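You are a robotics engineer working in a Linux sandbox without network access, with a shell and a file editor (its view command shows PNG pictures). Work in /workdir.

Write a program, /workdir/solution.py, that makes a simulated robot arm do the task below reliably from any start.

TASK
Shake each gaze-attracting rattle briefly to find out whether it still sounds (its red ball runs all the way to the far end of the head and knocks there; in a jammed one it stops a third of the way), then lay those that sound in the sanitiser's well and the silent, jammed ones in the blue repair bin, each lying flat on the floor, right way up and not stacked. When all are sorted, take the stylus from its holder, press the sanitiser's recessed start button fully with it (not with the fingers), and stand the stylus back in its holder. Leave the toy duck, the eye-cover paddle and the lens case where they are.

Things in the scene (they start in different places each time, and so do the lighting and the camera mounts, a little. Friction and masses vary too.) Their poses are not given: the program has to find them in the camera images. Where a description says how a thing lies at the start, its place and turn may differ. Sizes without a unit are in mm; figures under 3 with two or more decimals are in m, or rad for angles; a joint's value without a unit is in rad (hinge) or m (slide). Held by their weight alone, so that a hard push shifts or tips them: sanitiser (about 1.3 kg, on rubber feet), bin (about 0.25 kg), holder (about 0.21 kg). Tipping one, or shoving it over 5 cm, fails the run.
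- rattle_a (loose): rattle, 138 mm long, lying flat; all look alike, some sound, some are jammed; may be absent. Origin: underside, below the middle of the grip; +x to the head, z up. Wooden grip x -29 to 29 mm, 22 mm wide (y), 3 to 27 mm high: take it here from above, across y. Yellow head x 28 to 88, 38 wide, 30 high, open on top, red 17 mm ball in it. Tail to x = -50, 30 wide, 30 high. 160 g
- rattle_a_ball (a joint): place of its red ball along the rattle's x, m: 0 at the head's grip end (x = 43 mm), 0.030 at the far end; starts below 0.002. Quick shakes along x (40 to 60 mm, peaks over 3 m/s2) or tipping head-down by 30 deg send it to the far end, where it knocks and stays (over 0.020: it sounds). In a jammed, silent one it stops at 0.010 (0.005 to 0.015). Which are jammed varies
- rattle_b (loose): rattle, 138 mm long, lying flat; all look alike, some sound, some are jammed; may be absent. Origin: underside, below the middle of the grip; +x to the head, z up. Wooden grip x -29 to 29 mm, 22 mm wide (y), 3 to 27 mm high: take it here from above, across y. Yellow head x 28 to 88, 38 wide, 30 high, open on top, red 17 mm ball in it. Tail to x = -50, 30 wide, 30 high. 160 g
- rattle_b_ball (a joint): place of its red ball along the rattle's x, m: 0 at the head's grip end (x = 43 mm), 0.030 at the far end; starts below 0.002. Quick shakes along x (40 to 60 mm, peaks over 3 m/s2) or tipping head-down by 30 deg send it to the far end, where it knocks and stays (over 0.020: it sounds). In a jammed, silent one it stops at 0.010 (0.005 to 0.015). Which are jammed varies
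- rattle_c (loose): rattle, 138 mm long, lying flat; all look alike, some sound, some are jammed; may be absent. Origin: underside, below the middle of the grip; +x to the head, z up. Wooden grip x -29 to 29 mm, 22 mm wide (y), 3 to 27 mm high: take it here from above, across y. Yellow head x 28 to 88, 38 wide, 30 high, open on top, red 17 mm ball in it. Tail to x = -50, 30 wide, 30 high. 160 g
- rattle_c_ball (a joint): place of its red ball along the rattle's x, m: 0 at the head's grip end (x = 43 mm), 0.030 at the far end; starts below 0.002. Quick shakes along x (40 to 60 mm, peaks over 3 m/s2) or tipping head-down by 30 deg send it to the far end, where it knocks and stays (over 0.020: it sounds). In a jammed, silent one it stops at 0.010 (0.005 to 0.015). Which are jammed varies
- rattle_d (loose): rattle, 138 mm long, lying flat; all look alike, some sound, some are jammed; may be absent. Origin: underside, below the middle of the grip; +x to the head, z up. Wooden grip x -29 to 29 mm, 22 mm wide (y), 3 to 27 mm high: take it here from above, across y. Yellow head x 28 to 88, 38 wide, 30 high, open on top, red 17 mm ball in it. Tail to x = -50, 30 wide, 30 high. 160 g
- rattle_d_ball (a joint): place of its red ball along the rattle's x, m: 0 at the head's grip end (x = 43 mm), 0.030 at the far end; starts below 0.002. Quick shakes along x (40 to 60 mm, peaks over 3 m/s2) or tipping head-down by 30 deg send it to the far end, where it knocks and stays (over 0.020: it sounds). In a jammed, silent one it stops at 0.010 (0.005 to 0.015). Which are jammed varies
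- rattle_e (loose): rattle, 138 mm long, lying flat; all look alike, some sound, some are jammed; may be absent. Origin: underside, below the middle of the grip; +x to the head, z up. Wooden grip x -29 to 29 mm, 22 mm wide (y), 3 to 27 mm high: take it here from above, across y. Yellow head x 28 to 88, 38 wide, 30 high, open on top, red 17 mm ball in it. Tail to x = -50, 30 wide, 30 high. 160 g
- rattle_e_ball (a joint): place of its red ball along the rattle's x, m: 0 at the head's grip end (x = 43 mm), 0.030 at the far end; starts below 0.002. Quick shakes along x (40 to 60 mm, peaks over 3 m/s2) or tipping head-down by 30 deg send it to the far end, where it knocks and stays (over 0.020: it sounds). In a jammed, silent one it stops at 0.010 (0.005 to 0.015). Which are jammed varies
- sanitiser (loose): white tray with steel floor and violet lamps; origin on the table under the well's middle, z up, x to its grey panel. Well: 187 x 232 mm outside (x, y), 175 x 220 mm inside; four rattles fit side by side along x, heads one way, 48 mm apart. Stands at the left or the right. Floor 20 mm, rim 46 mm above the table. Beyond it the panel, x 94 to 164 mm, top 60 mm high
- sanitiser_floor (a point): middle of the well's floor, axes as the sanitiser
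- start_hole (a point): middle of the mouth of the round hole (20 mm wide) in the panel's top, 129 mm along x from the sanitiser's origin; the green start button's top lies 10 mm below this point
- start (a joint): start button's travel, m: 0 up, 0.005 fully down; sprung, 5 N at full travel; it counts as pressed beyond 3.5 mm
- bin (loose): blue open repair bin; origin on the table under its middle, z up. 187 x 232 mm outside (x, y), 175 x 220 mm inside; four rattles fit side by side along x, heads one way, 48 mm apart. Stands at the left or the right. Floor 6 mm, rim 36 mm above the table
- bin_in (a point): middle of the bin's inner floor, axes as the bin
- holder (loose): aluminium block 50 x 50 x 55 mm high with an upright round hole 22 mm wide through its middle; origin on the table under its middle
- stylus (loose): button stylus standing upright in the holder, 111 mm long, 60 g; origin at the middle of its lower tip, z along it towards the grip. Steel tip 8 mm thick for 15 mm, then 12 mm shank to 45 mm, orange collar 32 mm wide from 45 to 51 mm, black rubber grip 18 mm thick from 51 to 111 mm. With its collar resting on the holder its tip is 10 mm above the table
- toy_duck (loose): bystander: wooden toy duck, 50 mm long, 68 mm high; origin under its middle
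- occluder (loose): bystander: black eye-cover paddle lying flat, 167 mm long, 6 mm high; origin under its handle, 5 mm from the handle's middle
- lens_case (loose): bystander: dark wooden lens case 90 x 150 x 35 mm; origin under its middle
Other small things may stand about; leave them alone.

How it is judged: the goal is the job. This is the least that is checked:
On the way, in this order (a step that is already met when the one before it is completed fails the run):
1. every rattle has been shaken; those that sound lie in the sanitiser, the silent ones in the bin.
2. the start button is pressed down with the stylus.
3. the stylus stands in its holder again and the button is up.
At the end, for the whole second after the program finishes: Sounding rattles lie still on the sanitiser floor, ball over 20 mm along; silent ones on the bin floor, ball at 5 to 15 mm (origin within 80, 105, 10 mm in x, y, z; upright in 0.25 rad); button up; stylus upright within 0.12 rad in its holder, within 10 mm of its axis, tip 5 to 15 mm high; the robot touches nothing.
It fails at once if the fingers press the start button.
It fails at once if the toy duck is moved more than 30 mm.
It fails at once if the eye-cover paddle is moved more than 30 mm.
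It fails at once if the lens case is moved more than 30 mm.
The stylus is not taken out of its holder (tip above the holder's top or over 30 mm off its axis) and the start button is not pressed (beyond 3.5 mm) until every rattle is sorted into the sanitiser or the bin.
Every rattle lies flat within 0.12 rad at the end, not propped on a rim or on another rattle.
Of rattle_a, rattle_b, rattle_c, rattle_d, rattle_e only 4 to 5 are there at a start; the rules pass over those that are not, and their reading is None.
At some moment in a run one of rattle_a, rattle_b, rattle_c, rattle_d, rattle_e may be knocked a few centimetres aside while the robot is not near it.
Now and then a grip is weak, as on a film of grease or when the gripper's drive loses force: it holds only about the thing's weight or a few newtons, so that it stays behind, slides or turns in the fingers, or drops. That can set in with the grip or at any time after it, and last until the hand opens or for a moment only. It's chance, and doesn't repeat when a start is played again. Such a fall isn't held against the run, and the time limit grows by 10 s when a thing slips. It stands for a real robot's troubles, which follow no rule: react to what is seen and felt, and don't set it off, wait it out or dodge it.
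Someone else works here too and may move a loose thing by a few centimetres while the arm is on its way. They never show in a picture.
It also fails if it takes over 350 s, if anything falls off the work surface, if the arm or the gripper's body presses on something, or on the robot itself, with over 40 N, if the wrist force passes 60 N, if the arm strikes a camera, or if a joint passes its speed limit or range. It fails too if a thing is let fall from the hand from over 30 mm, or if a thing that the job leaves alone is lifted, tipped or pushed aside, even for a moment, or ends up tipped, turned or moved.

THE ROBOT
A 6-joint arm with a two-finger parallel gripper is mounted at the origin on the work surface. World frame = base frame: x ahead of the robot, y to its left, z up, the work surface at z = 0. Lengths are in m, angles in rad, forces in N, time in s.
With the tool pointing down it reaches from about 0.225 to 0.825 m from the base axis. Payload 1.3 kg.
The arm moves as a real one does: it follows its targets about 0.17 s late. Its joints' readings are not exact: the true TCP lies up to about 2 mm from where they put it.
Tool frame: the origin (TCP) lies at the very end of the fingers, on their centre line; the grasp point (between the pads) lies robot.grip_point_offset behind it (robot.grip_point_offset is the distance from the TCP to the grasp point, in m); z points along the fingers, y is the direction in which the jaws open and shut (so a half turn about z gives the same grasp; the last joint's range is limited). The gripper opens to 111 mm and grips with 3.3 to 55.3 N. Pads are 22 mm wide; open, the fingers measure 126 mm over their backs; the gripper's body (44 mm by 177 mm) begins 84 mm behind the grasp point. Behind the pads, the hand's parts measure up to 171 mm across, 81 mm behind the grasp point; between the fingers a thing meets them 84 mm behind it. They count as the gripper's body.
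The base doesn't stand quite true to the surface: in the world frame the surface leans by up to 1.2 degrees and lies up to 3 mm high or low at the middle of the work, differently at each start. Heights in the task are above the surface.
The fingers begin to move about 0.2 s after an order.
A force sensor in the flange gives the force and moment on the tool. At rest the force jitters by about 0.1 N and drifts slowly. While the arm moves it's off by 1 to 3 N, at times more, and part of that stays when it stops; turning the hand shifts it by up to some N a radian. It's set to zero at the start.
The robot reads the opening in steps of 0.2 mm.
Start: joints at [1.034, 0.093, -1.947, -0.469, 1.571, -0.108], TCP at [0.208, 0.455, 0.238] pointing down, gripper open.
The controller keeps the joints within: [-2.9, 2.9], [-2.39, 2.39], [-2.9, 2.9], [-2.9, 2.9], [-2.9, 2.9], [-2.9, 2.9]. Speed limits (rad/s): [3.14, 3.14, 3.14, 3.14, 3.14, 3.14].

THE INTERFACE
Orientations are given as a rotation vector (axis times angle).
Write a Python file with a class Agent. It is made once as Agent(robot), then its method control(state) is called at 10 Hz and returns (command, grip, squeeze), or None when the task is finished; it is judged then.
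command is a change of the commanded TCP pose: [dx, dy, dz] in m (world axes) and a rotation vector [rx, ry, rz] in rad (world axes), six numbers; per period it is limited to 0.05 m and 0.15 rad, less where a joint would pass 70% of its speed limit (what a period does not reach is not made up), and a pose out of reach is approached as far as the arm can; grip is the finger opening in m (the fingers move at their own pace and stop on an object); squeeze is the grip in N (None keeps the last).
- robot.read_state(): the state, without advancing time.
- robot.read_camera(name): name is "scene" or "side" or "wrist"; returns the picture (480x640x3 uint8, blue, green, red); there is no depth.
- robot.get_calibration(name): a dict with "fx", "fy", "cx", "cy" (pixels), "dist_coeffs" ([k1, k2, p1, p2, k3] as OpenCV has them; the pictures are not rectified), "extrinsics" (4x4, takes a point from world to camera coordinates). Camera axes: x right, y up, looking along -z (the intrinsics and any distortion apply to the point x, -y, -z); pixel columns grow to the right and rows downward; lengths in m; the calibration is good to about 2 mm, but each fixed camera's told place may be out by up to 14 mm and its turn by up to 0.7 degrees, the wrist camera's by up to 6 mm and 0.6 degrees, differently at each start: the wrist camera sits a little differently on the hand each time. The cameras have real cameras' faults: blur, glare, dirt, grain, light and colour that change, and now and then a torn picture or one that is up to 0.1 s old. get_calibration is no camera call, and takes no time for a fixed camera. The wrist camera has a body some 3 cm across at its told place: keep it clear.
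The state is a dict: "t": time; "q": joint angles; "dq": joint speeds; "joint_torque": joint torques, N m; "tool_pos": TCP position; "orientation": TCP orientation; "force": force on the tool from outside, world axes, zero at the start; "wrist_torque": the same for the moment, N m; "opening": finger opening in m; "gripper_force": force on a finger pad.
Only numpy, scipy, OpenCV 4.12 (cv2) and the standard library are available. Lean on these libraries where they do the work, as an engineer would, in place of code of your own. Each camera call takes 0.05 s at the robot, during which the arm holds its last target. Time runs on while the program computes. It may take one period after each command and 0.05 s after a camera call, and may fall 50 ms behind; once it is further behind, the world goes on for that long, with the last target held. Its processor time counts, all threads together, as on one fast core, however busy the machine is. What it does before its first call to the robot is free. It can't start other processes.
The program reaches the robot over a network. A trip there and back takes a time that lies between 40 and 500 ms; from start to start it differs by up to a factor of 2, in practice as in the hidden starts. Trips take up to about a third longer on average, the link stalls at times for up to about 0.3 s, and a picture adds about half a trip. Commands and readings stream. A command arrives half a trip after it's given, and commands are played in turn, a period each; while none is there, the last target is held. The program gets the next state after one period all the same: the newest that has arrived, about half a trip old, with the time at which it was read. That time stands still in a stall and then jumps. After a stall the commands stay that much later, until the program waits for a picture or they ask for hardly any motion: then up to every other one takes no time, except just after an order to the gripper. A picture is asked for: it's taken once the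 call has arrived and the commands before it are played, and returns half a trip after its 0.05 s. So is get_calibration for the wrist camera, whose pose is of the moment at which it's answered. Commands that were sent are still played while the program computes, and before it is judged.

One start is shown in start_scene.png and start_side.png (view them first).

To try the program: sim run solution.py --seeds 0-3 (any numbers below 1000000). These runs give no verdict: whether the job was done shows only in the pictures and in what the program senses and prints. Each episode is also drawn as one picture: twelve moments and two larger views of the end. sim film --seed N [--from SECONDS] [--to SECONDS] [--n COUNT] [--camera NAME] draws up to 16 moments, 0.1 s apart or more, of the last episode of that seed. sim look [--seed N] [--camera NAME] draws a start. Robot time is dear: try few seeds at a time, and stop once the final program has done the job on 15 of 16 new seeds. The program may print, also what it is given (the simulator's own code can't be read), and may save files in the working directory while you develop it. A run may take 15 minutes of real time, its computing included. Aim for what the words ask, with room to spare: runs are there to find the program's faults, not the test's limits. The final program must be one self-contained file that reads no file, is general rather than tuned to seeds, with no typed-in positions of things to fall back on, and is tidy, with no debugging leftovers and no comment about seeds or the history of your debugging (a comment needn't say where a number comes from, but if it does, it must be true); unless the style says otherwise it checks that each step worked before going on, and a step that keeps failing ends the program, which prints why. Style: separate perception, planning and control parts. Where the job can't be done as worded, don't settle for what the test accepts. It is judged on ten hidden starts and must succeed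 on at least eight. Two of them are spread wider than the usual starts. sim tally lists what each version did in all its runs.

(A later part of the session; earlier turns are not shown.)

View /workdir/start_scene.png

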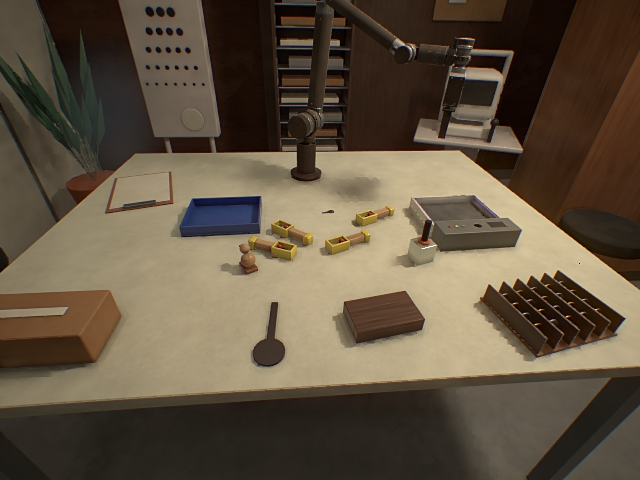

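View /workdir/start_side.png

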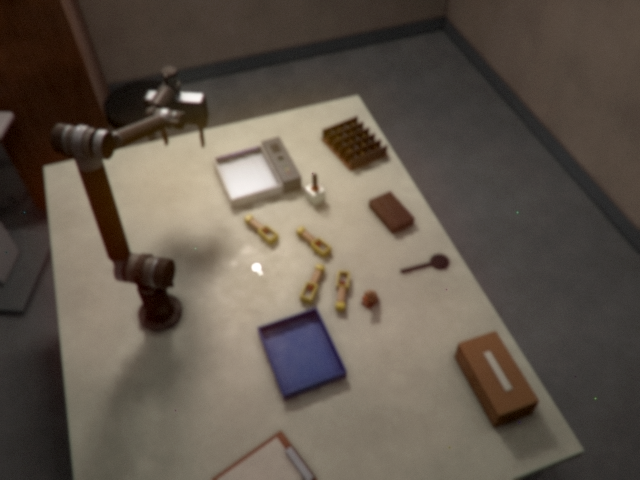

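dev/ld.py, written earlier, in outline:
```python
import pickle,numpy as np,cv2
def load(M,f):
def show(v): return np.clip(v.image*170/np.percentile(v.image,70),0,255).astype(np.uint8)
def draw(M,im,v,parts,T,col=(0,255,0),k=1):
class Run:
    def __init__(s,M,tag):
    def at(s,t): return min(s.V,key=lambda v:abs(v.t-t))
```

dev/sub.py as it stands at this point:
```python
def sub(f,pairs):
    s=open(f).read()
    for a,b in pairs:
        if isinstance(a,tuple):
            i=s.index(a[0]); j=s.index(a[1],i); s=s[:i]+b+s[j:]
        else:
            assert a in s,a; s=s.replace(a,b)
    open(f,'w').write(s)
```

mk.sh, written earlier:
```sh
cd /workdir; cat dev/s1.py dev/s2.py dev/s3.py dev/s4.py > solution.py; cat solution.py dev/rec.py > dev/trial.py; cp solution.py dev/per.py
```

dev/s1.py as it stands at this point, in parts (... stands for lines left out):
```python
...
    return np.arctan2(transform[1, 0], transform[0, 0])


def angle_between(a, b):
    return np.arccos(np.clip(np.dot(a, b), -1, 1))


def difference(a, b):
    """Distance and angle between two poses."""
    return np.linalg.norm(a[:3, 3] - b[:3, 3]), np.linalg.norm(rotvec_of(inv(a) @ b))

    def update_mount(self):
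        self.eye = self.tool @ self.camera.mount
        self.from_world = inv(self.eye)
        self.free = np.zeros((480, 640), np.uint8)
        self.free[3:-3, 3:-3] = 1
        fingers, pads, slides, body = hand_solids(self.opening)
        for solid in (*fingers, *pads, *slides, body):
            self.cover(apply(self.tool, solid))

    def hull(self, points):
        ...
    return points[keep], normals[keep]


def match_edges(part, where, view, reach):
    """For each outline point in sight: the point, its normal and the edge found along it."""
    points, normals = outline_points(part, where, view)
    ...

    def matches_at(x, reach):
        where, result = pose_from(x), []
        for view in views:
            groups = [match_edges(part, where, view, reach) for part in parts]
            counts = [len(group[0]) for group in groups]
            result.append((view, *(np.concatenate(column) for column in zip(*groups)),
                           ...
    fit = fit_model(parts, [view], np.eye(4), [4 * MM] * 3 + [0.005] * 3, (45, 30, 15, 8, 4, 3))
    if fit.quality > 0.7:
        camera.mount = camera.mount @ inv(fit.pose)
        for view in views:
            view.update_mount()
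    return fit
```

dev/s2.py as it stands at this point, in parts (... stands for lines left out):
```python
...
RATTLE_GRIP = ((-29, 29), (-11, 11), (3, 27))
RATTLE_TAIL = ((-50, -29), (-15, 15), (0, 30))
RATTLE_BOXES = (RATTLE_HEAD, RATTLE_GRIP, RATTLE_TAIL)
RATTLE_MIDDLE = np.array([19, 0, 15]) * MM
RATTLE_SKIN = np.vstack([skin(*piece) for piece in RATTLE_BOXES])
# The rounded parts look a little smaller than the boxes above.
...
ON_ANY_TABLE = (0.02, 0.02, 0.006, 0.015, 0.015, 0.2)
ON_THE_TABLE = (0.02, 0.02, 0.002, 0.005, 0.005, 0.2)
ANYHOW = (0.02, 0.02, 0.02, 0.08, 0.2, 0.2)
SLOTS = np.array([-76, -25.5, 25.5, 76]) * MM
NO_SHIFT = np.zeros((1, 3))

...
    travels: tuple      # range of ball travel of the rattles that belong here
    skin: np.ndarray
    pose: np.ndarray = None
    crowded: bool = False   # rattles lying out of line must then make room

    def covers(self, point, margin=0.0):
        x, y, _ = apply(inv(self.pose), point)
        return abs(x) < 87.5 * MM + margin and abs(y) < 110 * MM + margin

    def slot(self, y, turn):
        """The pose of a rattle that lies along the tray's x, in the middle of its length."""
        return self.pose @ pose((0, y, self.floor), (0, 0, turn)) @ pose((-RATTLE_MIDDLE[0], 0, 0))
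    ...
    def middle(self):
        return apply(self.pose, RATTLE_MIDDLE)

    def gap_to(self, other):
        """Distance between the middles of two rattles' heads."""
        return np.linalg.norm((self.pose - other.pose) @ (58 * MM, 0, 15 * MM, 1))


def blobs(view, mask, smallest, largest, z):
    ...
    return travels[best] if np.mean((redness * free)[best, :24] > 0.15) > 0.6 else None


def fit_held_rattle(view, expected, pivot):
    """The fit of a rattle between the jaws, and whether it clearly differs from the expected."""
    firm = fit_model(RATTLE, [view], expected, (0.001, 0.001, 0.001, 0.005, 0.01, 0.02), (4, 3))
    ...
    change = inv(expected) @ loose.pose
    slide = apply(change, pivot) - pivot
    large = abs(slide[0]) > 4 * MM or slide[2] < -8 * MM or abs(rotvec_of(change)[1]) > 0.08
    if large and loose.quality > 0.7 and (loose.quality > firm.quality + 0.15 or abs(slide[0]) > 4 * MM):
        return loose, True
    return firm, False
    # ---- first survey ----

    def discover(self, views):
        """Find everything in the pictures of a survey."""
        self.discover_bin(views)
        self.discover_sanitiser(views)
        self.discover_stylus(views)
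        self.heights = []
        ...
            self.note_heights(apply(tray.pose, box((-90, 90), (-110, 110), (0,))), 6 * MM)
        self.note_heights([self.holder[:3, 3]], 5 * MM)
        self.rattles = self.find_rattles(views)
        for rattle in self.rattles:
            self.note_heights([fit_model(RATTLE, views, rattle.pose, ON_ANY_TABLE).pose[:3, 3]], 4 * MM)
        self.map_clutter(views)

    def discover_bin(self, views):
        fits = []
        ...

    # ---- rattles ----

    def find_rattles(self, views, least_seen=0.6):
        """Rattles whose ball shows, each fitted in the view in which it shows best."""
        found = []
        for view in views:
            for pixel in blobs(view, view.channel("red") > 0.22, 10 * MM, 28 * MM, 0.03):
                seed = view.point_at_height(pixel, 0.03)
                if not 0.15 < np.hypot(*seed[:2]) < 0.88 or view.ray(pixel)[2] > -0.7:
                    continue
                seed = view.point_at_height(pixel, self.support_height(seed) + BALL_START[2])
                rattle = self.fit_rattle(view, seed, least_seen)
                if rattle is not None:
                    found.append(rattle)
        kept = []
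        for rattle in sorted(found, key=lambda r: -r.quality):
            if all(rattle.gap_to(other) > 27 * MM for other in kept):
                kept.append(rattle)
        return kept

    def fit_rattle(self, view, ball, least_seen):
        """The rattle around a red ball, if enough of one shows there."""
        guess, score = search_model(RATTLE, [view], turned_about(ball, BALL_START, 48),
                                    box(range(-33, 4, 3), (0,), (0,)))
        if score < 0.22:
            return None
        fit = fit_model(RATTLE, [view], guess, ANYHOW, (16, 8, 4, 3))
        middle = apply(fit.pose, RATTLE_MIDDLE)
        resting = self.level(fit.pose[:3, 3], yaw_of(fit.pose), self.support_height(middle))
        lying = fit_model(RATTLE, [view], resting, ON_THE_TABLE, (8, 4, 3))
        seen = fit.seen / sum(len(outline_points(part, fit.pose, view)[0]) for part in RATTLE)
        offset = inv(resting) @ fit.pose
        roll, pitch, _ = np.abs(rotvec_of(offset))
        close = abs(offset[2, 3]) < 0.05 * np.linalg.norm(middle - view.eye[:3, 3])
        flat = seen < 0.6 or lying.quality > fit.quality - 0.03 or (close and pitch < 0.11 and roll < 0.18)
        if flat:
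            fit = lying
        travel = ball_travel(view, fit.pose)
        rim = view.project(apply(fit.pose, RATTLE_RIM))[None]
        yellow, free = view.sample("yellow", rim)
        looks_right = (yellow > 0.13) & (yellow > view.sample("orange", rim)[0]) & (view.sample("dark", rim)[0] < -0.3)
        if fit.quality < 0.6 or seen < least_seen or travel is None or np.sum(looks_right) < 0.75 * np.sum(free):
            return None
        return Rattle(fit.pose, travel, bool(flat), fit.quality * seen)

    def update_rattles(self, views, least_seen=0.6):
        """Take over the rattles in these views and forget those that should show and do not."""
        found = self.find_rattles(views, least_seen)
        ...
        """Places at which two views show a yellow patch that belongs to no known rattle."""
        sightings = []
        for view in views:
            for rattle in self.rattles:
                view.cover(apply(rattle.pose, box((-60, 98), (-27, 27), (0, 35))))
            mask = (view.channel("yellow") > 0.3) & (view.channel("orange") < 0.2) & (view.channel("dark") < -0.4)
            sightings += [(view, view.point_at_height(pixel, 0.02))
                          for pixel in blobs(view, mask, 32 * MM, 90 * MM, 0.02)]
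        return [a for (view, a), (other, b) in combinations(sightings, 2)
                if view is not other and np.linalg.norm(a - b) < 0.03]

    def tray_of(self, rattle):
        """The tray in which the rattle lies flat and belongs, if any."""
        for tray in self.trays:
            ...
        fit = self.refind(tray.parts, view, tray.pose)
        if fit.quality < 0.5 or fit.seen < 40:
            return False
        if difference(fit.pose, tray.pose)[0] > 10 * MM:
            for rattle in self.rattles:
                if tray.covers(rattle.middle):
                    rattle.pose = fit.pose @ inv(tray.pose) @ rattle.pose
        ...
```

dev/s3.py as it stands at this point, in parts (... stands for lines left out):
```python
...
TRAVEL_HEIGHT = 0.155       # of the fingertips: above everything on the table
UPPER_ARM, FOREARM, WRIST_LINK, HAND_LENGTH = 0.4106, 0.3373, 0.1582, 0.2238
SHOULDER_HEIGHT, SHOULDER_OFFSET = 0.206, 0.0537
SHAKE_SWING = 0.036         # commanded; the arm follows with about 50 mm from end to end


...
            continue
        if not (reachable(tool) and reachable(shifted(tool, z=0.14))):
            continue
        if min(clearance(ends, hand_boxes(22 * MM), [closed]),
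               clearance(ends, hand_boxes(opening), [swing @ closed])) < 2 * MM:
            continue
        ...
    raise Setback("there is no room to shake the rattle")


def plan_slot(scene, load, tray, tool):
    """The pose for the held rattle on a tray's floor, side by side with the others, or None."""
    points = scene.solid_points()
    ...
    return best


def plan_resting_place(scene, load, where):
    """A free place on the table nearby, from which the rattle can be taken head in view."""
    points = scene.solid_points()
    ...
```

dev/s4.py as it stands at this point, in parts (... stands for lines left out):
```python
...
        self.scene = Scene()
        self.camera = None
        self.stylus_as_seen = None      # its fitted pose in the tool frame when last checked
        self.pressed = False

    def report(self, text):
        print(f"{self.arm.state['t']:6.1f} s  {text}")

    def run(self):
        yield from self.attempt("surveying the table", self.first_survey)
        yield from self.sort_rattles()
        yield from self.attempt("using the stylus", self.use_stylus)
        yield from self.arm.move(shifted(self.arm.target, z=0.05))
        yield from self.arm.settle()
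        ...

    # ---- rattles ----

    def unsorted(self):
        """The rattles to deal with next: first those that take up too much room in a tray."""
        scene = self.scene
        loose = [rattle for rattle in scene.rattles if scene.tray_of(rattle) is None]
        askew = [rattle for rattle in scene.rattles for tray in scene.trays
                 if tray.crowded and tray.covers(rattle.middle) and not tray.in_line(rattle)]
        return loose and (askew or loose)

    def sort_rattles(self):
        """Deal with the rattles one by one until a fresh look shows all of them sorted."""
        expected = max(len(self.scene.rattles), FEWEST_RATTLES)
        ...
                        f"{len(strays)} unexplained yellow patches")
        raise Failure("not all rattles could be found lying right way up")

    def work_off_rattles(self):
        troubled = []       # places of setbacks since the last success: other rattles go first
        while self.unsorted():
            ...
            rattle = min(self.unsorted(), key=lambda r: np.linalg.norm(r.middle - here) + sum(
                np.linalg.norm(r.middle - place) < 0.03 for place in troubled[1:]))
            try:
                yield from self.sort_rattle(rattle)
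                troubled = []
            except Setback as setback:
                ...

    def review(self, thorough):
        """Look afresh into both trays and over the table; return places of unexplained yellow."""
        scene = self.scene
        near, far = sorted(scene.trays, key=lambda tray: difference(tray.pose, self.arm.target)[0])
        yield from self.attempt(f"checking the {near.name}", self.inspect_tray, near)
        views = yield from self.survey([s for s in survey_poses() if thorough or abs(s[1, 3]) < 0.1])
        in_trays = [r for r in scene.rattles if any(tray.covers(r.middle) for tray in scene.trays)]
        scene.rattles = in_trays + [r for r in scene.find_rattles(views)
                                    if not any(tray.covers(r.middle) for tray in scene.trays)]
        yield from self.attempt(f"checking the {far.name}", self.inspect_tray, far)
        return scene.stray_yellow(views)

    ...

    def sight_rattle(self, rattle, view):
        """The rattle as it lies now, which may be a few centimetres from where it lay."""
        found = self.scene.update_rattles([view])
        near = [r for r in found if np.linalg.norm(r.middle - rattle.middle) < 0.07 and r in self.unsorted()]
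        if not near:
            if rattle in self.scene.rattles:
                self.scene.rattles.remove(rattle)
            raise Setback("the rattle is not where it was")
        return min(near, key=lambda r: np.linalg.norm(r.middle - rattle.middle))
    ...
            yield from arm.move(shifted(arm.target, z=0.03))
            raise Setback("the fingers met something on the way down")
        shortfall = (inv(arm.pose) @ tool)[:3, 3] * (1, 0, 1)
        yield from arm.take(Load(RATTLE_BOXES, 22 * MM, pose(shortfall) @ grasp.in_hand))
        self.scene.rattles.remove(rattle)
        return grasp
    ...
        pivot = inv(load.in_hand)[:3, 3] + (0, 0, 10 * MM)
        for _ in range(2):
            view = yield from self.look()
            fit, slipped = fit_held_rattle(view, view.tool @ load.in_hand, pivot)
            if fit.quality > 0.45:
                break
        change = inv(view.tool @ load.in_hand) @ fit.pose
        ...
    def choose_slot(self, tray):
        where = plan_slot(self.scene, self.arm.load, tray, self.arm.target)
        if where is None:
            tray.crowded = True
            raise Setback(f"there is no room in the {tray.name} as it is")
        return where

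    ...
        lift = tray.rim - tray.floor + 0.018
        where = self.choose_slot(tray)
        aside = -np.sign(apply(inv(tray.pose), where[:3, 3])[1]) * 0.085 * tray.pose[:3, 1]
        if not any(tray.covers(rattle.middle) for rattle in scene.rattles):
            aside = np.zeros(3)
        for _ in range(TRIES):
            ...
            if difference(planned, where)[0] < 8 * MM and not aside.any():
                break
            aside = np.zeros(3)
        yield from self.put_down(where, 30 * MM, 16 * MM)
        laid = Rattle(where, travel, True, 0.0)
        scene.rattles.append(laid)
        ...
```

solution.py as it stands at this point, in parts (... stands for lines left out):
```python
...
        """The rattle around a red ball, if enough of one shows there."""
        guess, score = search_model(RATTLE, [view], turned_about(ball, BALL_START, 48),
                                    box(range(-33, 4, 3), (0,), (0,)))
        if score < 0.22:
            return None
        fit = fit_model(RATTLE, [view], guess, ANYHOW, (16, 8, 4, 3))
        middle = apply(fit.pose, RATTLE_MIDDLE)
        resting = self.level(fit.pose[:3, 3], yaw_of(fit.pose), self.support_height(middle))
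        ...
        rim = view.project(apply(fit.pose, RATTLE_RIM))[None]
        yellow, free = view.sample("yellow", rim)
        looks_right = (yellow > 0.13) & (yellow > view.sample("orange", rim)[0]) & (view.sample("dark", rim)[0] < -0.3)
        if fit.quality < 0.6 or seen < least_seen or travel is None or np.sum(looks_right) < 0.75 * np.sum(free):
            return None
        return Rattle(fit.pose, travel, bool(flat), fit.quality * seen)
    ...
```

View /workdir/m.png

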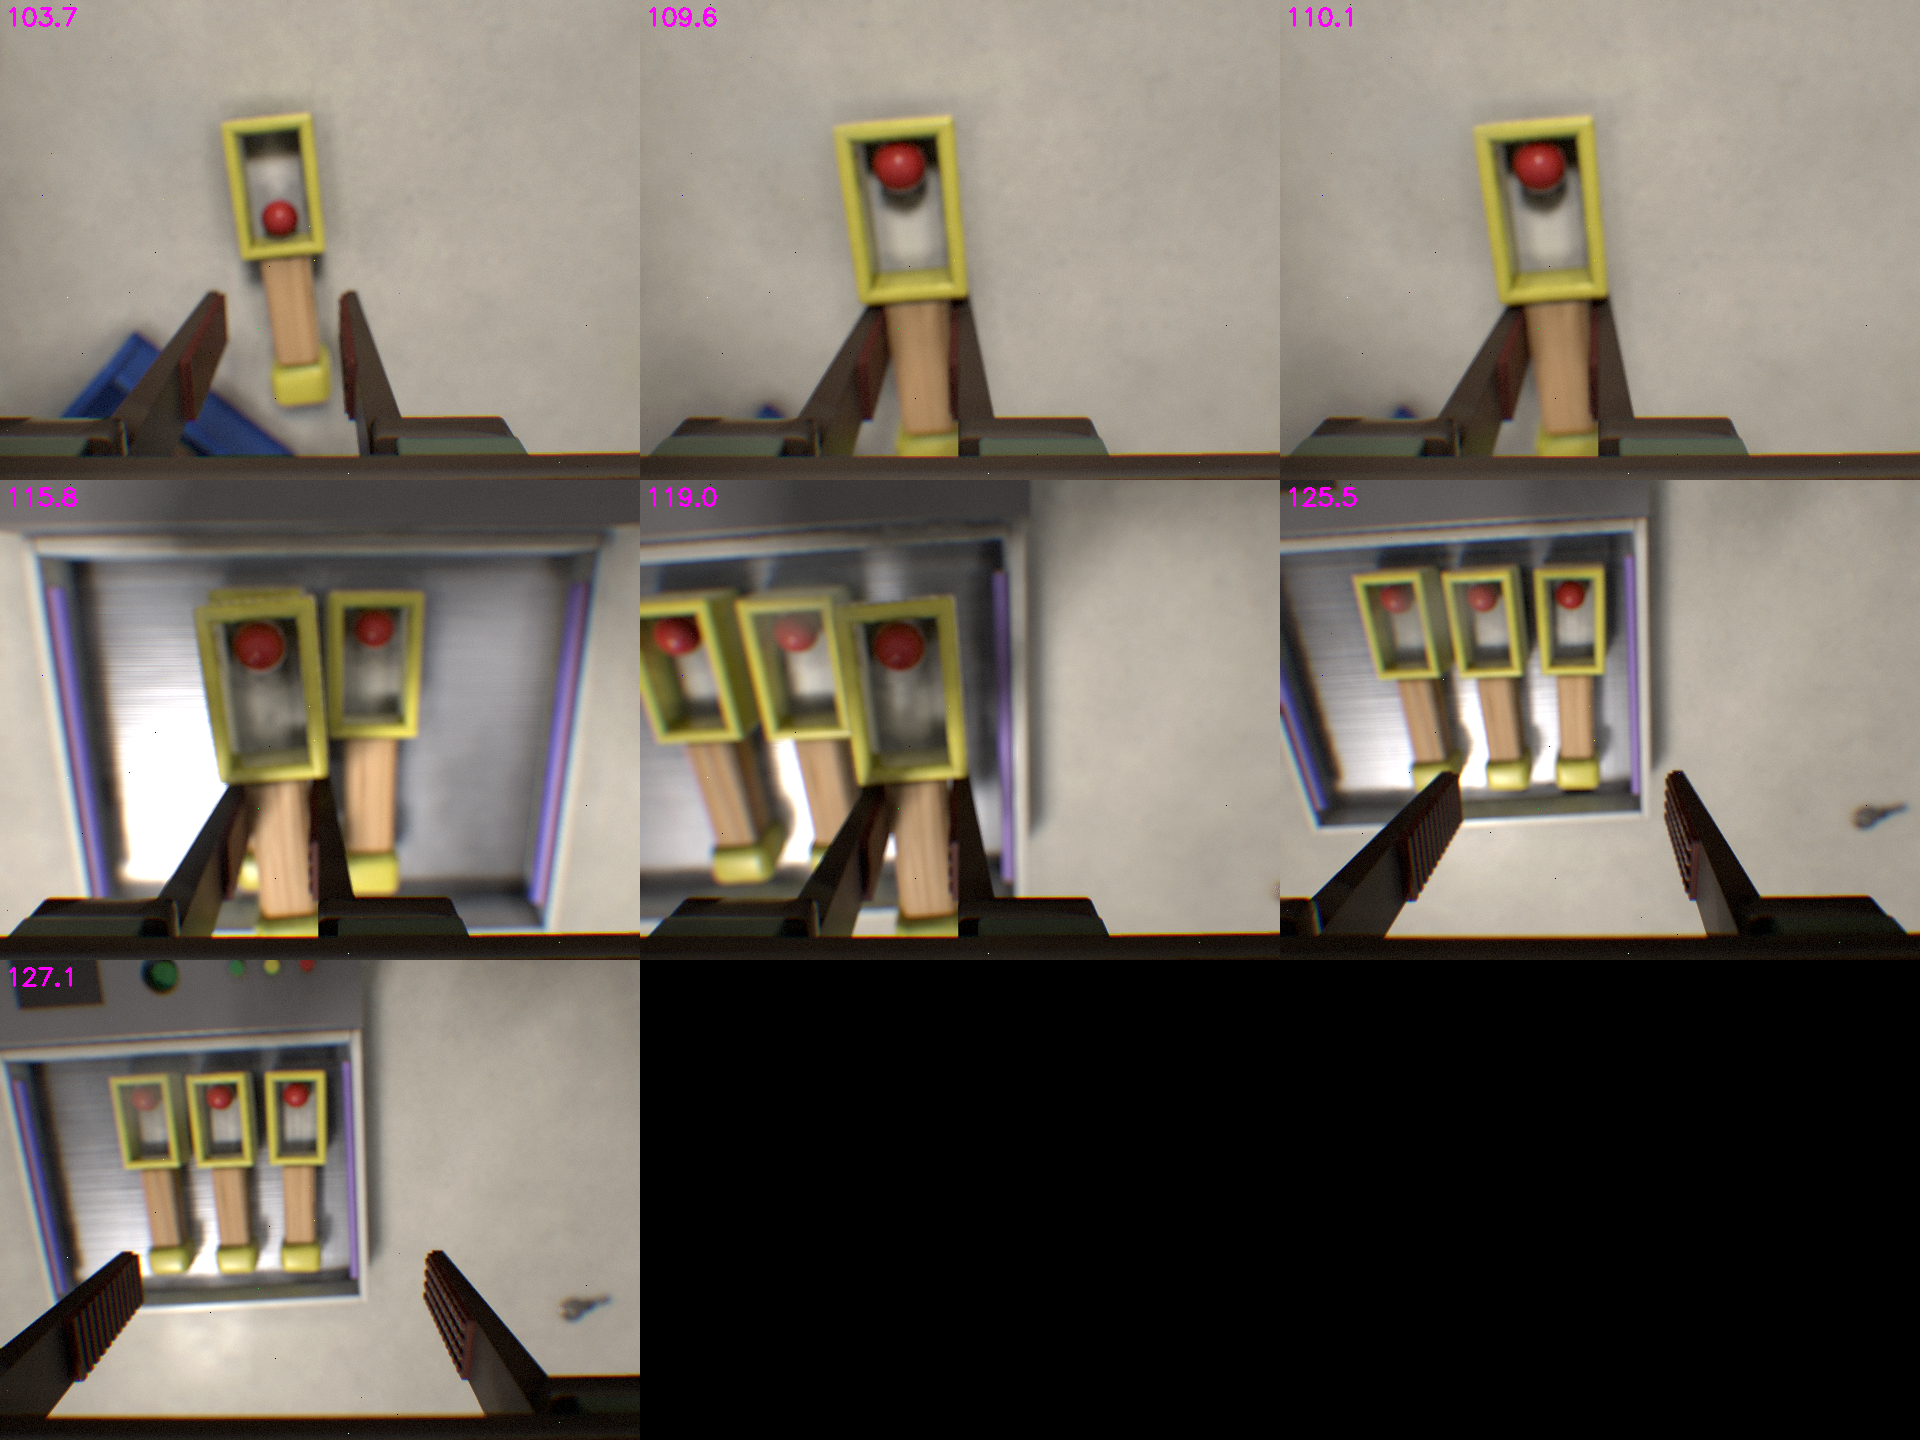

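```bash
cd /workdir; cat > dev/b7.py <<'E'
import sys; sys.path.insert(0,'dev')
import re
src=open('solution.py').read().replace("        if fit.quality < 0.6 or seen < least_seen","        print('   ',fit.pose[:3,3]*1e3,'score %.2f q %.2f seen %.2f'%(score,fit.quality,seen),travel,flat,'rim',np.sum(looks_right),np.sum(free),np.sum(yellow>.13),np.sum(yellow > view.sample('orange', rim)[0]),np.sum(view.sample('dark', rim)[0] < -0.3))\n        if fit.quality < 0.6 or seen < least_seen").replace("        if score < 0.22:\n","        if score < 0.22:\n            print('    low score',score,ball)\n")
open('dev/perd.py','w').write(src)
import perd as M; from perd import *; from ld import *
np.set_printoptions(precision=2)
r=Run(M,sys.argv[1]); sc=Scene(); import io,contextlib
with contextlib.redirect_stdout(io.StringIO()): sc.discover(r.V[:6])
sc.plane=r.d['plane']; ims=[]
for t in sys.argv[2:]:
    v=r.at(float(t)); print(v.t); F=sc.find_rattles([v]); im=show(v)
    for f in F: draw(M,im,v,RATTLE,f.pose)
    ims+=[im]+[cv2.cvtColor(np.clip(v.channel(c)*400,0,255).astype(np.uint8),cv2.COLOR_GRAY2BGR) for c in('red','yellow')]
sheet(ims)
E
python3 dev/b7.py 41713 125.5 127.1
```

View /workdir/m.png

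```text
125.4917
    [452.33 380.69  21.05] score 0.60 q 0.50 seen 0.90 None True rim 23 21 23 23 23
    [446.17 336.93  19.9 ] score 0.55 q 0.74 seen 1.00 0.0305 True rim 24 24 24 24 24
    [558.5  276.57  20.65] score 0.59 q 0.57 seen 0.67 -0.001 True rim 18 18 18 18 18
127.075
    [452.21 383.25  22.2 ] score 0.69 q 0.81 seen 1.00 0.029 True rim 24 24 24 24 24
    [449.26 336.33  20.55] score 0.68 q 0.82 seen 1.00 0.0285 True rim 24 24 24 24 24
    [445.47 287.56  21.19] score 0.56 q 0.69 seen 1.00 0.029500000000000002 True rim 24 24 24 24 24
```

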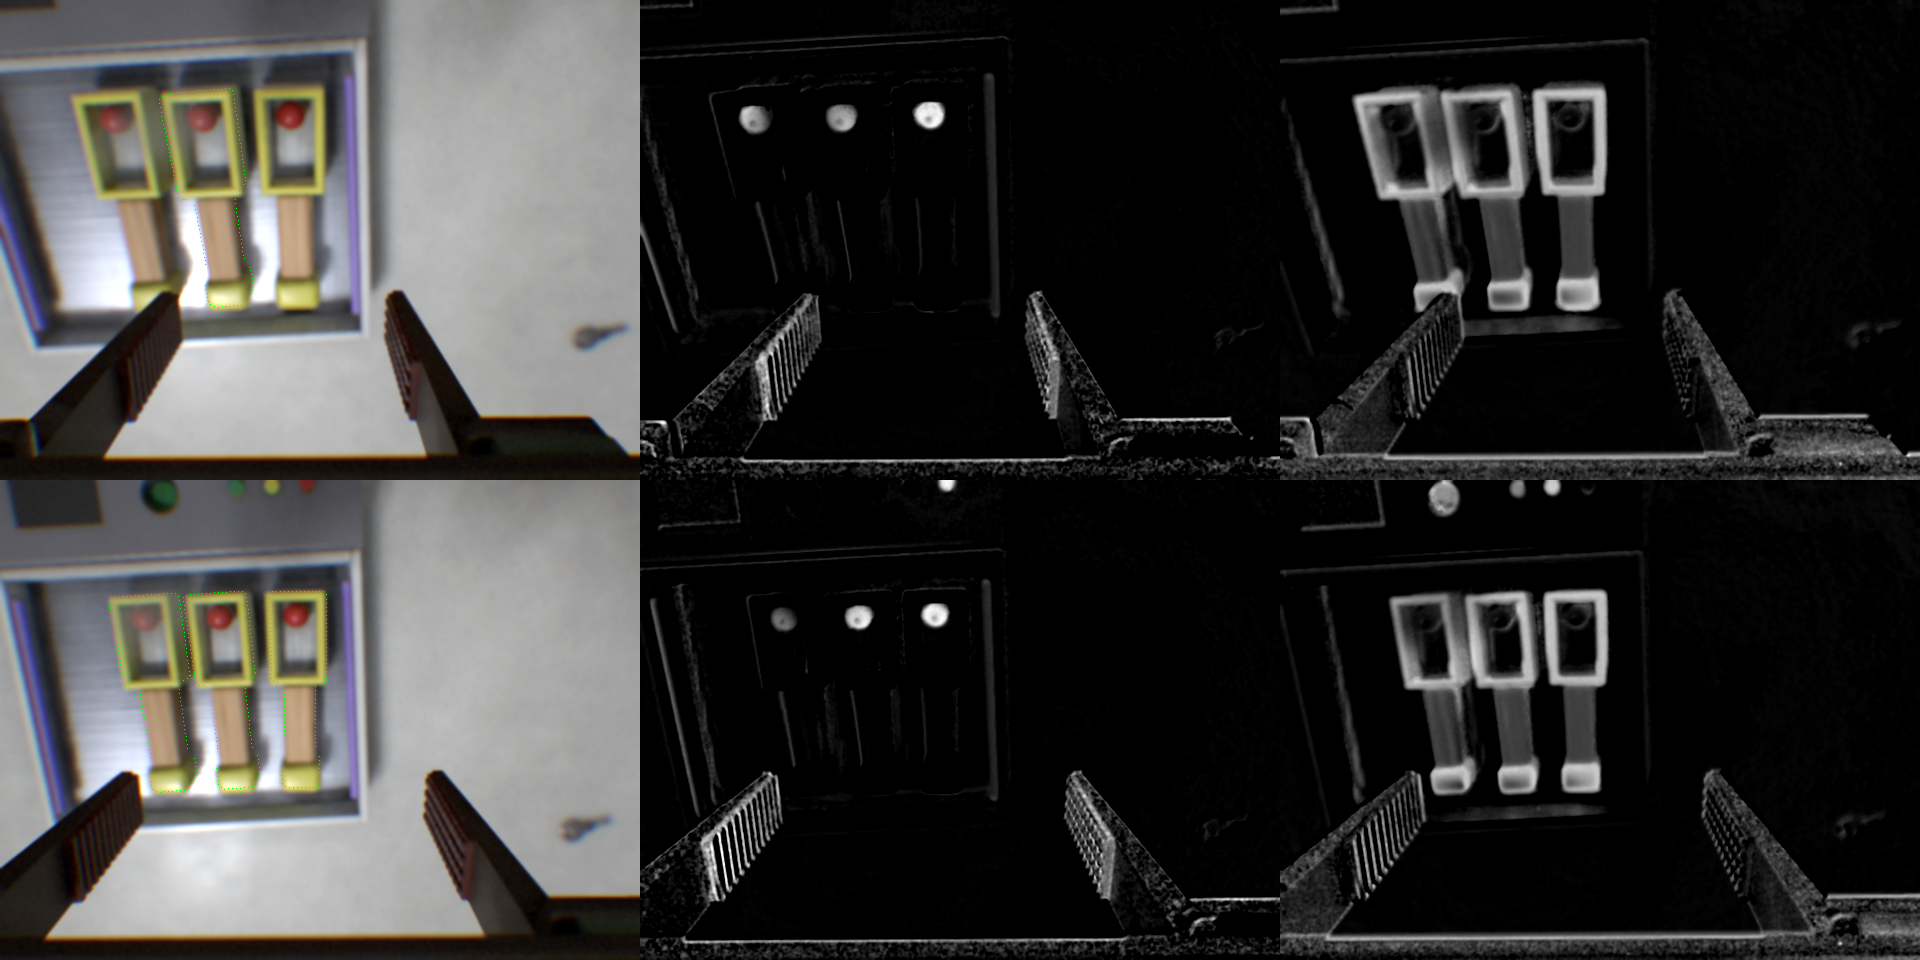

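```bash
cd /workdir; cat > dev/e1.py <<'E'
import sys; sys.path.insert(0,'dev')
from sub import sub
sub('dev/s1.py',[(('def angle_between','def difference'),'')])
sub('dev/s2.py',[
("SLOTS = np.array([-76, -25.5, 25.5, 76]) * MM","SLOTS = np.array([-75, -25, 25, 75]) * MM"),
("    crowded: bool = False   # rattles lying out of line must then make room\n",""),
(("    def slot(self","    def takes"),'''    def slot(self, x, y, turn):
        """The pose of a rattle that lies along the tray's x with its middle at a place."""
        return self.pose @ pose((x, y, self.floor), (0, 0, turn)) @ pose((-RATTLE_MIDDLE[0], 0, 0))

    def misalignment(self, rattle):
        """How far a rattle's ends lie from the line of the nearest slot."""
        ends = apply(inv(self.pose) @ rattle.pose, box((-50, 88), (0,), (0,)))[:, 1]
        return min(np.abs(ends - y).max() for y in SLOTS)

'''),
('''    def gap_to(self, other):
        """Distance between the middles of two rattles' heads."""
        return np.linalg.norm((self.pose - other.pose) @ (58 * MM, 0, 15 * MM, 1))
''','''    @property
    def head(self):
        return apply(self.pose, (58 * MM, 0, BALL_START[2]))

    def gap_to(self, other):
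        return np.linalg.norm(self.head - other.head)
'''),
("    if large and loose.quality > 0.7 and (loose.quality > firm.quality + 0.15 or abs(slide[0]) > 4 * MM):",
"    clear = loose.quality > firm.quality + 0.15 or abs(slide[0]) > 4 * MM\n    if large and clear and loose.quality > 0.7 and loose.seen > 80:"),
(("    def find_rattles","        fit = fit_model(RATTLE, [view], guess, ANYHOW"),'''    def find_rattles(self, views, least_seen=0.6):
        """The rattles in sight, each fitted in the view in which it shows best."""
        found = []
        for view in views:
            followed = [self.fit_rattle(view, known.pose, least_seen, known) for known in self.rattles
                        if view.shows(known.head[None])]
            followed = [rattle for rattle in followed if rattle is not None]
            found += followed
            for ball in self.red_balls(view):
                if not any(r.quality > 0.85 and np.linalg.norm(r.head - ball) < 20 * MM for r in followed):
                    found += self.rattles_around(view, ball, least_seen)
        kept = []
        for rattle in sorted(found, key=lambda r: -r.quality):
            if all(rattle.gap_to(other) > 27 * MM for other in kept):
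                kept.append(rattle)
        return kept

    def red_balls(self, view):
        for pixel in blobs(view, view.channel("red") > 0.2, 10 * MM, 28 * MM, 0.03):
            point = view.point_at_height(pixel, 0.03)
            if 0.15 < np.hypot(*point[:2]) < 0.88 and view.ray(pixel)[2] < -0.7:
                yield view.point_at_height(pixel, self.support_height(point) + BALL_START[2])

    def rattles_around(self, view, ball, least_seen):
        """The fits of a rattle around a red ball; its head looks much the same either way round."""
        turns = turned_about(ball, BALL_START, 56)
        guesses = [search_model(RATTLE, [view], half, box(range(-33, 4, 3), (0,), (0,)))
                   for half in (turns[:28], turns[28:])]
        least = max(0.22, 0.75 * max(score for _, score in guesses))
        fits = [self.fit_rattle(view, guess, least_seen) for guess, score in guesses if score >= least]
        return [rattle for rattle in fits if rattle is not None]

    def fit_rattle(self, view, guess, least_seen, known=None):
        """The rattle near a guess, if enough of one shows. Only a known one may hide its ball."""
'''),
(("        travel = ball_travel(view, fit.pose)\n        rim","    def update_rattles"),'''        travel = ball_travel(view, fit.pose)
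        if fit.quality < 0.6 or seen < least_seen or not yellow_topped(view, fit.pose):
            return None
        if travel is None and known is None:
            return None
        return Rattle(fit.pose, known.travel if travel is None else travel, bool(flat), fit.quality * seen)

'''),
("def fit_held_rattle(",'''def yellow_topped(view, where):
    """Whether the top of a rattle's head and tail at a pose is bright yellow where it shows."""
    rim = view.project(apply(where, RATTLE_RIM))[None]
    yellow, free = view.sample("yellow", rim)
    right = (yellow > np.maximum(view.sample("orange", rim)[0], 0.13)) & (view.sample("dark", rim)[0] < -0.3)
    return np.sum(right & free) >= 0.75 * np.sum(free)


def fit_held_rattle('''),
('''        if difference(fit.pose, tray.pose)[0] > 10 * MM:
''','''        if fit.quality > 0.6 and fit.seen > 0.6 * outline_length(tray.parts, fit.pose, view):
            self.note_heights([fit_model(tray.parts, [view], fit.pose, ON_ANY_TABLE, (6, 3)).pose[:3, 3]], 3 * MM)
        if np.linalg.norm((fit.pose - tray.pose)[:2, 3]) > 12 * MM:
'''),
("sum(len(outline_points(part, fit.pose, view)[0]) for part in RATTLE)","outline_length(RATTLE, fit.pose, view)"),
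("    def tray_of(self",'''    def inmates(self, tray):
        return [rattle for rattle in self.rattles if tray.covers(rattle.middle)]

    def tray_of(self'''),
('''            for rattle in self.rattles:
                if tray.covers(rattle.middle):
                    rattle.pose = fit.pose @ inv(tray.pose) @ rattle.pose
''','''            for rattle in self.inmates(tray):
                rattle.pose = fit.pose @ inv(tray.pose) @ rattle.pose
'''),
])
sub('dev/s1.py',[("def match_edges(",'''def outline_length(parts, where, view):
    """The number of outline points, whether in the picture or not."""
    return sum(len(outline_points(part, where, view)[0]) for part in parts)


def match_edges(''')])
sub('dev/s3.py',[
(("def plan_slot(","def plan_resting_place"),'''def plan_slot(scene, load, tray, tool, least_room=2 * MM):
    """The pose for the held rattle on a tray's floor, in line with the others, or None."""
    points = scene.solid_points()
    points = points[np.linalg.norm(points[:, :2] - tray.pose[:2, 3], axis=1) < 0.22]
    options = []
    for turn, back, y in product((0, np.pi), (0, 7 * MM), np.arange(-80, 81, 2.5) * MM):
        where = tray.slot(-back * np.cos(turn), y, turn)
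        goal = load.tool_for(where)
        against = sum(r.pose[:3, 0] @ where[:3, 0] < 0 for r in scene.inmates(tray))
        cost = (0.6 * np.abs(SLOTS - y).min() + 0.1 * back) / MM + 3 * against
        cost += 10 * np.linalg.norm((goal - tool)[:3, 3]) + abs(arm_posture(goal)[1])
        if reachable(goal):
            options.append((cost, where, goal))
    best, best_value = None, -np.inf
    for cost, where, goal in sorted(options, key=lambda option: option[0]):
        if 6 - cost < best_value:
            break
        room = load.clearance(points, [goal, shifted(goal, z=0.025)], opening=RELEASE_OPENING)
        value = min(room / MM, 6) - cost
        if room > least_room and value > best_value:
            best, best_value = where, value
    return best


def plan_tidying(scene):
    """The rattle to lay straight in a tray that should have room for one more and has not, or None."""
    load = Load(RATTLE_BOXES, RATTLE_WIDTH, inv(rattle_grasp(12 * MM, 0, False)))
    for tray in scene.trays:
        inmates = scene.inmates(tray)
        if 0 < len(inmates) < len(SLOTS) and plan_slot(scene, load, tray, tray.pose, 3.5 * MM) is None:
            return max(inmates, key=tray.misalignment)
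    return None


'''),
("SHAKE_SWING =","RELEASE_OPENING = 29 * MM   # between neighbours in a tray\nSHAKE_SWING ="),
("hand_boxes(22 * MM)","hand_boxes(RATTLE_WIDTH)"),
])
sub('dev/s2.py',[("RATTLE_MIDDLE =","RATTLE_WIDTH = 22 * MM      # of the grip\nRATTLE_MIDDLE =")])
sub('dev/s4.py',[
(("    def unsorted(self)","    def sort_rattles"),'''    def unsorted(self):
        return [rattle for rattle in self.scene.rattles if self.scene.tray_of(rattle) is None]

'''),
(("    def work_off_rattles","            try:\n                yield from self.sort_rattle"),'''    def next_rattle(self, troubled):
        """One that takes up too much room in a tray, else the nearest that gave no trouble."""
        askew = plan_tidying(self.scene) if self.tidyings < TRIES else None
        if askew is not None:
            self.tidyings += 1
            self.report("laying a rattle straight to make room for another")
            return askew
        here = self.arm.target[:3, 3]
        return min(self.unsorted(), key=lambda r: np.linalg.norm(r.middle - here) + sum(
            np.linalg.norm(r.middle - place) < 0.03 for place in troubled[1:]))

    def work_off_rattles(self):
        troubled = []       # places of the setbacks since the last success
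        while self.unsorted():
            rattle = self.next_rattle(troubled)
'''),
("        self.pressed = False\n","        self.tidyings = 0\n        self.pressed = False\n"),
(("        found = self.scene.update_rattles([view])\n        near","        if not near"),'''        scene = self.scene
        was_sorted = scene.tray_of(rattle) is not None
        near = [r for r in scene.update_rattles([view])
                if np.linalg.norm(r.middle - rattle.middle) < 0.07 and (was_sorted or scene.tray_of(r) is None)]
'''),
("            if rattle in self.scene.rattles:\n                self.scene.rattles.remove(rattle)","            if rattle in scene.rattles:\n                scene.rattles.remove(rattle)"),
("Load(RATTLE_BOXES, 22 * MM,","Load(RATTLE_BOXES, RATTLE_WIDTH,"),
("            fit, slipped = fit_held_rattle(view, view.tool @ load.in_hand, pivot)\n",
'''            for other in self.scene.rattles:    # no outline shows against another rattle
                view.cover(apply(other.pose, box(*RATTLE_HEAD)))
            fit, slipped = fit_held_rattle(view, view.tool @ load.in_hand, pivot)
            view.reset_mask()
'''),
("            tray.crowded = True\n",""),
("if not any(tray.covers(rattle.middle) for rattle in scene.rattles):","if not scene.inmates(tray):"),
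("put_down(where, 30 * MM, 16 * MM)","put_down(where, RELEASE_OPENING, 16 * MM)"),
("        in_trays = [r for r in scene.rattles if any(tray.covers(r.middle) for tray in scene.trays)]\n        scene.rattles = in_trays + [r for r in scene.find_rattles(views)\n                                    if not any(tray.covers(r.middle) for tray in scene.trays)]\n",
 "        on_table = [r for r in scene.find_rattles(views) if not any(t.covers(r.middle) for t in scene.trays)]\n        scene.rattles = scene.inmates(near) + scene.inmates(far) + on_table\n"),
])
sub('dev/s1.py',[('''        self.from_world = inv(self.eye)
''','''        self.from_world = inv(self.eye)
        self.reset_mask()

    def reset_mask(self):
        """Take the whole picture as showing the scene, except where the hand is."""
''')])
sub('dev/s2.py',[("        for view in views:\n            view.update_mount()","        for view in views:\n            view.reset_mask()")])
sub('dev/s2.py',[('''        """Find everything in the pictures of a survey."""
''','''        """Find everything in the pictures of a survey."""
        self.rattles = []
''')])
E
python3 dev/e1.py; sh dev/mk.sh
cat > dev/b8.py <<'E'
# replay of all shots with tracking
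import sys,time; sys.path.insert(0,'dev')
import per as M; from per import *; from ld import *
np.set_printoptions(precision=1)
for tag in sys.argv[1:]:
    r=Run(M,tag); sc=Scene(); t=time.time(); sc.discover(r.V[:6]); print(tag,len(sc.rattles),sc.plane*1e3,r.d['plane']*1e3,time.time()-t)
    for v in r.V[6:]:
        t=time.time(); txt='  %.1f '%v.t
        if .016<v.opening<.020: break
        tr=[x for x in sc.trays if x.covers(v.tool[:3,3])]
        if .020<v.opening<.024:
            E=v.tool@inv(rattle_grasp(.012,0,False))
            sc.rattles=[x for x in sc.rattles if not (x is last)]
            for o in sc.rattles: v.cover(apply(o.pose,box(*RATTLE_HEAD)))
            f,s=fit_held_rattle(v,E,np.array((.012,0,.015))); v.reset_mask()
            txt+='held q%.2f %d %s '%(f.quality,f.seen,s and (inv(E)@f.pose)[:3,3]*1e3)
            for p in RATTLE_BOXES: v.cover(apply(f.pose,box(*p)))
            if not tr:
                if s: print(txt)
                continue
            n=len(sc.heights); sc.update_tray(tr[0],v); F=sc.update_rattles([v],.3)
            if len(sc.heights)>n: txt+='H %.1f vs %.1f '%(sc.heights[-1][2]*1e3,sc.table_height(tr[0].pose[:3,3])*1e3)
        else:
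            F=sc.update_rattles([v])
            if F and v.opening<.05:
                last=min(F,key=lambda x:np.linalg.norm(x.middle-v.tool[:3,3])); sc.gauge_table(last,v)
        if tr: print(txt,len(sc.rattles),[(round(apply(inv(tr[0].pose),x.middle)[1]*1e3),round(float(yaw_of(inv(tr[0].pose)@x.pose)),2),round(float(x.quality),2),x.travel and round(x.travel*1e3))+(() if x.flat else ('NONFLAT',)) for x in sc.inmates(tr[0])],'%.2fs'%(time.time()-t), 'TIDY' if plan_tidying(sc) else '','%.2fs'%(time.time()-t))
E
(python3 dev/b8.py 95712 41713 > o1.txt & python3 dev/b8.py 26615 44710 >o2.txt; wait); cat o1.txt o2.txt
```

```text
95712 5 [ 0.7  6.6 -3.6] [ 1.6  9.5 -1.7] 2.3081281185150146
  34.3 held q0.98 129 False  4 [] 0.05s  0.05s
  39.9  5 [(24, -0.01, 1.0, 30)] 0.05s  0.09s
  54.8 held q0.92 88 False  4 [(13, 0.05, 0.72, 30)] 0.13s  0.17s
  56.7 held q0.98 130 False  4 [(12, 0.05, 0.72, 30)] 0.13s  0.17s
  62.7  5 [(12, 0.03, 0.83, 30), (69, 0.0, 1.0, 30)] 0.13s  0.18s
  79.9 held q0.12 90 False  4 [(69, -0.0, 0.65, 29), (10, 0.03, 0.83, 30)] 0.15s  0.20s
  82.4 held q0.76 129 False  4 [(9, 0.05, 0.72, 30), (69, -0.0, 0.65, 29)] 0.11s  0.16s
  88.7  5 [(9, 0.05, 0.85, 30), (66, 0.0, 0.99, 30), (-74, 0.0, 1.0, 30)] 0.16s TIDY 1.08s
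  107.6  5 [(10, 0.03, 0.86, 30), (67, 0.0, 1.0, 30), (-72, 0.01, 1.0, 30)] 0.06s TIDY 0.98s
  109.2  5 [(68, 0.0, 0.94, 30), (-70, 0.0, 0.6, 30), (9, 0.04, 0.68, 28)] 0.17s TIDY 1.09s
  116.1 held q0.98 128 False  4 [(-68, -0.0, 0.55, 30), (13, 0.04, 0.81, 30)] 0.21s  0.25s
  116.4 held q0.98 128 False  4 [(-68, -0.0, 0.52, 30), (13, 0.04, 0.82, 30)] 0.21s  0.25s
  118.3 held q0.98 88 False  4 [(-73, 0.0, 0.79, 30), (11, 0.04, 0.82, 30)] 0.14s  0.18s
  120.7 held q0.98 129 False  4 [(12, 0.01, 0.71, 30, 'NONFLAT'), (-71, 0.01, 0.79, 30)] 0.11s  0.15s
  127.0  5 [(-69, 0.01, 1.0, 30), (12, 0.03, 0.85, 30), (69, 0.0, 0.99, 30)] 0.13s TIDY 1.06s
  129.5  5 [(12, 0.05, 0.99, 30), (69, 0.01, 0.97, 30), (-71, 0.01, 0.95, 30)] 0.10s TIDY 1.03s
  131.9  5 [(11, 0.04, 0.72, 30), (-70, 0.01, 0.95, 30), (68, 0.0, 0.54, 30)] 0.27s TIDY 1.19s
  139.2 held q0.97 118 False  4 [(-72, 0.0, 0.95, 30), (66, 0.0, 0.54, 30)] 0.16s  0.19s
  141.3 held q0.99 101 False  4 [(-69, 0.0, 0.6, 30), (67, 0.0, 0.54, 30)] 0.40s  0.45s
  143.3 held q0.98 83 False  4 [(-71, 0.01, 0.92, 30), (66, 0.0, 0.54, 30)] 0.15s  0.19s
  149.3  5 [(-72, 0.01, 0.87, 30), (67, 0.0, 1.0, 30), (17, 0.0, 1.0, 30)] 0.10s  0.20s
  195.1 held q0.97 130 False  4 [] 0.03s  0.13s
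  200.8  5 [(-75, 0.0, 0.93, 10)] 0.12s  0.26s
41713 5 [-4.5  8.5 -3.6] [-2.9  6.5 -1.7] 2.6239500045776367
  35.5 held q0.72 123 False  4 [] 0.31s  0.31s
  41.5  5 [(-23, -0.0, 0.87, 30)] 0.14s  0.18s
  60.3 held q0.84 84 False  4 [(-23, -0.0, 0.87, 30)] 0.38s  0.41s
  63.0 held q0.80 125 False  4 [(-24, -0.01, 0.79, 28)] 0.43s  0.47s
  70.1  5 [(-23, 0.0, 0.86, 29), (25, -0.0, 0.94, 30)] 0.10s  0.14s
  92.6 held q0.97 124 False  4 [] 0.03s  0.07s
  98.5  5 [(77, 0.0, 0.97, 10)] 0.12s  0.20s
  115.8 held q0.70 29 False  4 [(-23, 0.0, 0.63, 30), (25, -0.0, 0.94, 30)] 0.50s  0.57s
  119.0 held q0.94 88 [-0.3 -0.3 -0.8]  4 [(-23, -0.01, 0.63, 30), (25, -0.01, 0.94, 30)] 0.22s  0.29s
  125.5  6 [(25, 0.01, 0.55, 28), (-22, 0.02, 0.74, 30), (-72, -0.05, 0.85, 36, 'NONFLAT'), (13, -0.13, 0.58, 30, 'NONFLAT')] 0.26s  0.29s
  127.1  5 [(25, 0.01, 0.82, 29), (-22, 0.02, 0.81, 28), (-72, -0.05, 0.91, 34, 'NONFLAT')] 0.29s  0.37s
  152.4 held q1.00 122 False  4 [(73, 0.01, 0.7, 8)] 0.02s  0.10s
  154.3 held q1.00 124 False  4 [(73, 0.01, 0.7, 8)] 0.02s  0.10s
  161.2  5 [(77, -0.01, 0.83, 10), (-76, -0.01, 0.98, 10)] 0.16s  0.24s
  163.4  5 [(-77, -0.01, 0.97, 10), (79, 0.0, 0.83, 8)] 0.09s  0.18s
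  171.1  5 [(25, -0.01, 0.96, 30), (-71, -0.04, 0.89, 30), (-23, -0.01, 0.93, 30)] 0.06s  0.14s
26615 5 [-10.5   0.9  -1.1] [-8.4  1.6  0.3] 2.2754082679748535
  33.3 held q1.00 138 False  4 [] 0.37s  0.37s
  39.5  5 [(-23, 0.0, 0.9, 30)] 0.05s  0.09s
  57.9 held q0.99 92 False  4 [(17, -0.29, 0.83, 32)] 0.53s  0.57s
  59.8 held q1.00 139 False  4 [(17, -0.3, 0.84, 32)] 0.15s  0.19s
  65.5  5 [(17, -0.28, 0.85, 31), (-70, 0.01, 0.91, 30)] 0.16s  0.20s
  84.9 held q1.00 81 False  4 [(-70, 0.02, 0.91, 30), (17, -0.28, 0.85, 31)] 0.15s  0.20s
  86.8 held q0.98 137 False  4 [(17, -0.28, 0.7, 30), (-70, 0.02, 0.91, 30)] 0.15s  0.20s
  92.4  5 [(17, -0.27, 0.92, 30), (74, 0.0, 0.9, 30), (-70, 0.02, 0.91, 30)] 0.20s TIDY 1.13s
  112.3 held q0.98 136 False  4 [] 0.03s TIDY 0.95s
  118.3  5 [(75, -0.01, 0.96, 10)] 0.06s TIDY 1.00s
  138.1  5 [(17, -0.28, 0.98, 30), (75, -0.0, 0.84, 30), (-71, 0.0, 0.69, 28)] 0.20s TIDY 1.16s
  139.9  5 [(16, -0.28, 0.93, 30), (74, -0.01, 0.66, 30), (-71, 0.0, 0.69, 28)] 0.28s TIDY 1.24s
  146.2 held q0.95 124 False H 1.5 vs 1.9  4 [(-70, 0.01, 0.68, 30), (76, -0.01, 0.53, 30)] 0.24s  0.30s
  147.2 held q0.92 126 False H 1.3 vs 1.7  4 [(76, -0.01, 0.52, 30), (-69, 0.01, 0.68, 30)] 0.24s  0.31s
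  150.2 held q0.97 73 False  4 [(77, -0.01, 0.52, 30), (-69, 0.01, 0.68, 30)] 0.36s  0.42s
  152.4 held q0.99 102 False  4 [(76, 0.0, 0.52, 30), (-69, 0.02, 0.68, 30)] 0.23s  0.30s
  158.1  5 [(76, 0.02, 0.78, 29), (28, 0.0, 0.89, 30), (-69, 0.02, 0.68, 30)] 0.21s  0.30s
  177.3 held q0.90 33 False  4 [(27, 0.0, 0.89, 30), (-69, 0.02, 0.68, 30), (75, 0.02, 0.78, 29)] 0.22s  0.30s
  179.7 held q0.99 73 False  4 [(28, 0.01, 0.53, 30), (-71, 0.02, 0.67, 29), (76, 0.01, 0.78, 29)] 0.27s  0.34s
  185.9  5 [(77, -0.0, 0.64, 29), (-70, 0.01, 0.84, 30), (29, 0.02, 0.72, 28), (-23, 0.0, 0.89, 30)] 0.28s  0.31s
  186.1  5 [(-70, 0.01, 0.85, 30), (-23, 0.0, 0.87, 30), (29, 0.01, 0.71, 28), (77, -0.01, 0.65, 28)] 0.28s  0.31s
  187.7  5 [(-23, 0.0, 0.91, 30), (76, 0.02, 0.78, 28), (-71, -0.0, 0.84, 28), (28, -0.0, 0.9, 30)] 0.20s  0.23s
  195.8  5 [(77, -0.0, 0.8, 8)] 0.11s  0.14s
44710 4 [ 0.1 -6.2 -8.6] [ 6.1 -5.2 -6.6] 2.670332670211792
  41.2 held q0.96 123 False  3 [] 0.03s  0.03s
  47.0  4 [(-25, 0.0, 1.0, 30)] 0.09s  0.12s
  67.7 held q0.95 123 False  3 [] 0.03s  0.06s
  73.4  4 [(75, 0.0, 0.87, 10)] 0.14s  0.20s
  89.4 held q0.97 82 False  3 [(-25, -0.0, 1.0, 30)] 0.09s  0.16s
  92.7 held q0.97 125 False  3 [(-24, -0.01, 0.67, 30)] 0.14s  0.21s
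  99.5  4 [(-25, -0.02, 0.85, 29), (26, 0.0, 1.0, 30)] 0.11s  0.18s
  117.4 held q0.85 32 False  3 [(-25, -0.01, 0.56, 29), (26, 0.0, 1.0, 30)] 0.13s  0.20s
  120.0 held q0.92 90 False  3 [(-25, -0.0, 0.58, 30), (25, 0.01, 0.74, 30)] 0.22s  0.29s
  126.2  4 [(-24, 0.01, 0.8, 29), (26, 0.0, 0.81, 30), (-71, 0.0, 0.98, 30)] 0.26s  0.34s
  128.1  4 [(26, 0.0, 1.0, 30), (-26, -0.01, 1.0, 30), (-72, -0.03, 0.85, 29)] 0.12s  0.20s
  128.8  4 [(-72, -0.03, 0.85, 29), (26, 0.0, 1.0, 30), (-25, -0.01, 1.0, 30)] 0.06s  0.14s
  137.0  4 [(76, 0.01, 0.81, 8)] 0.16s  0.24s
```

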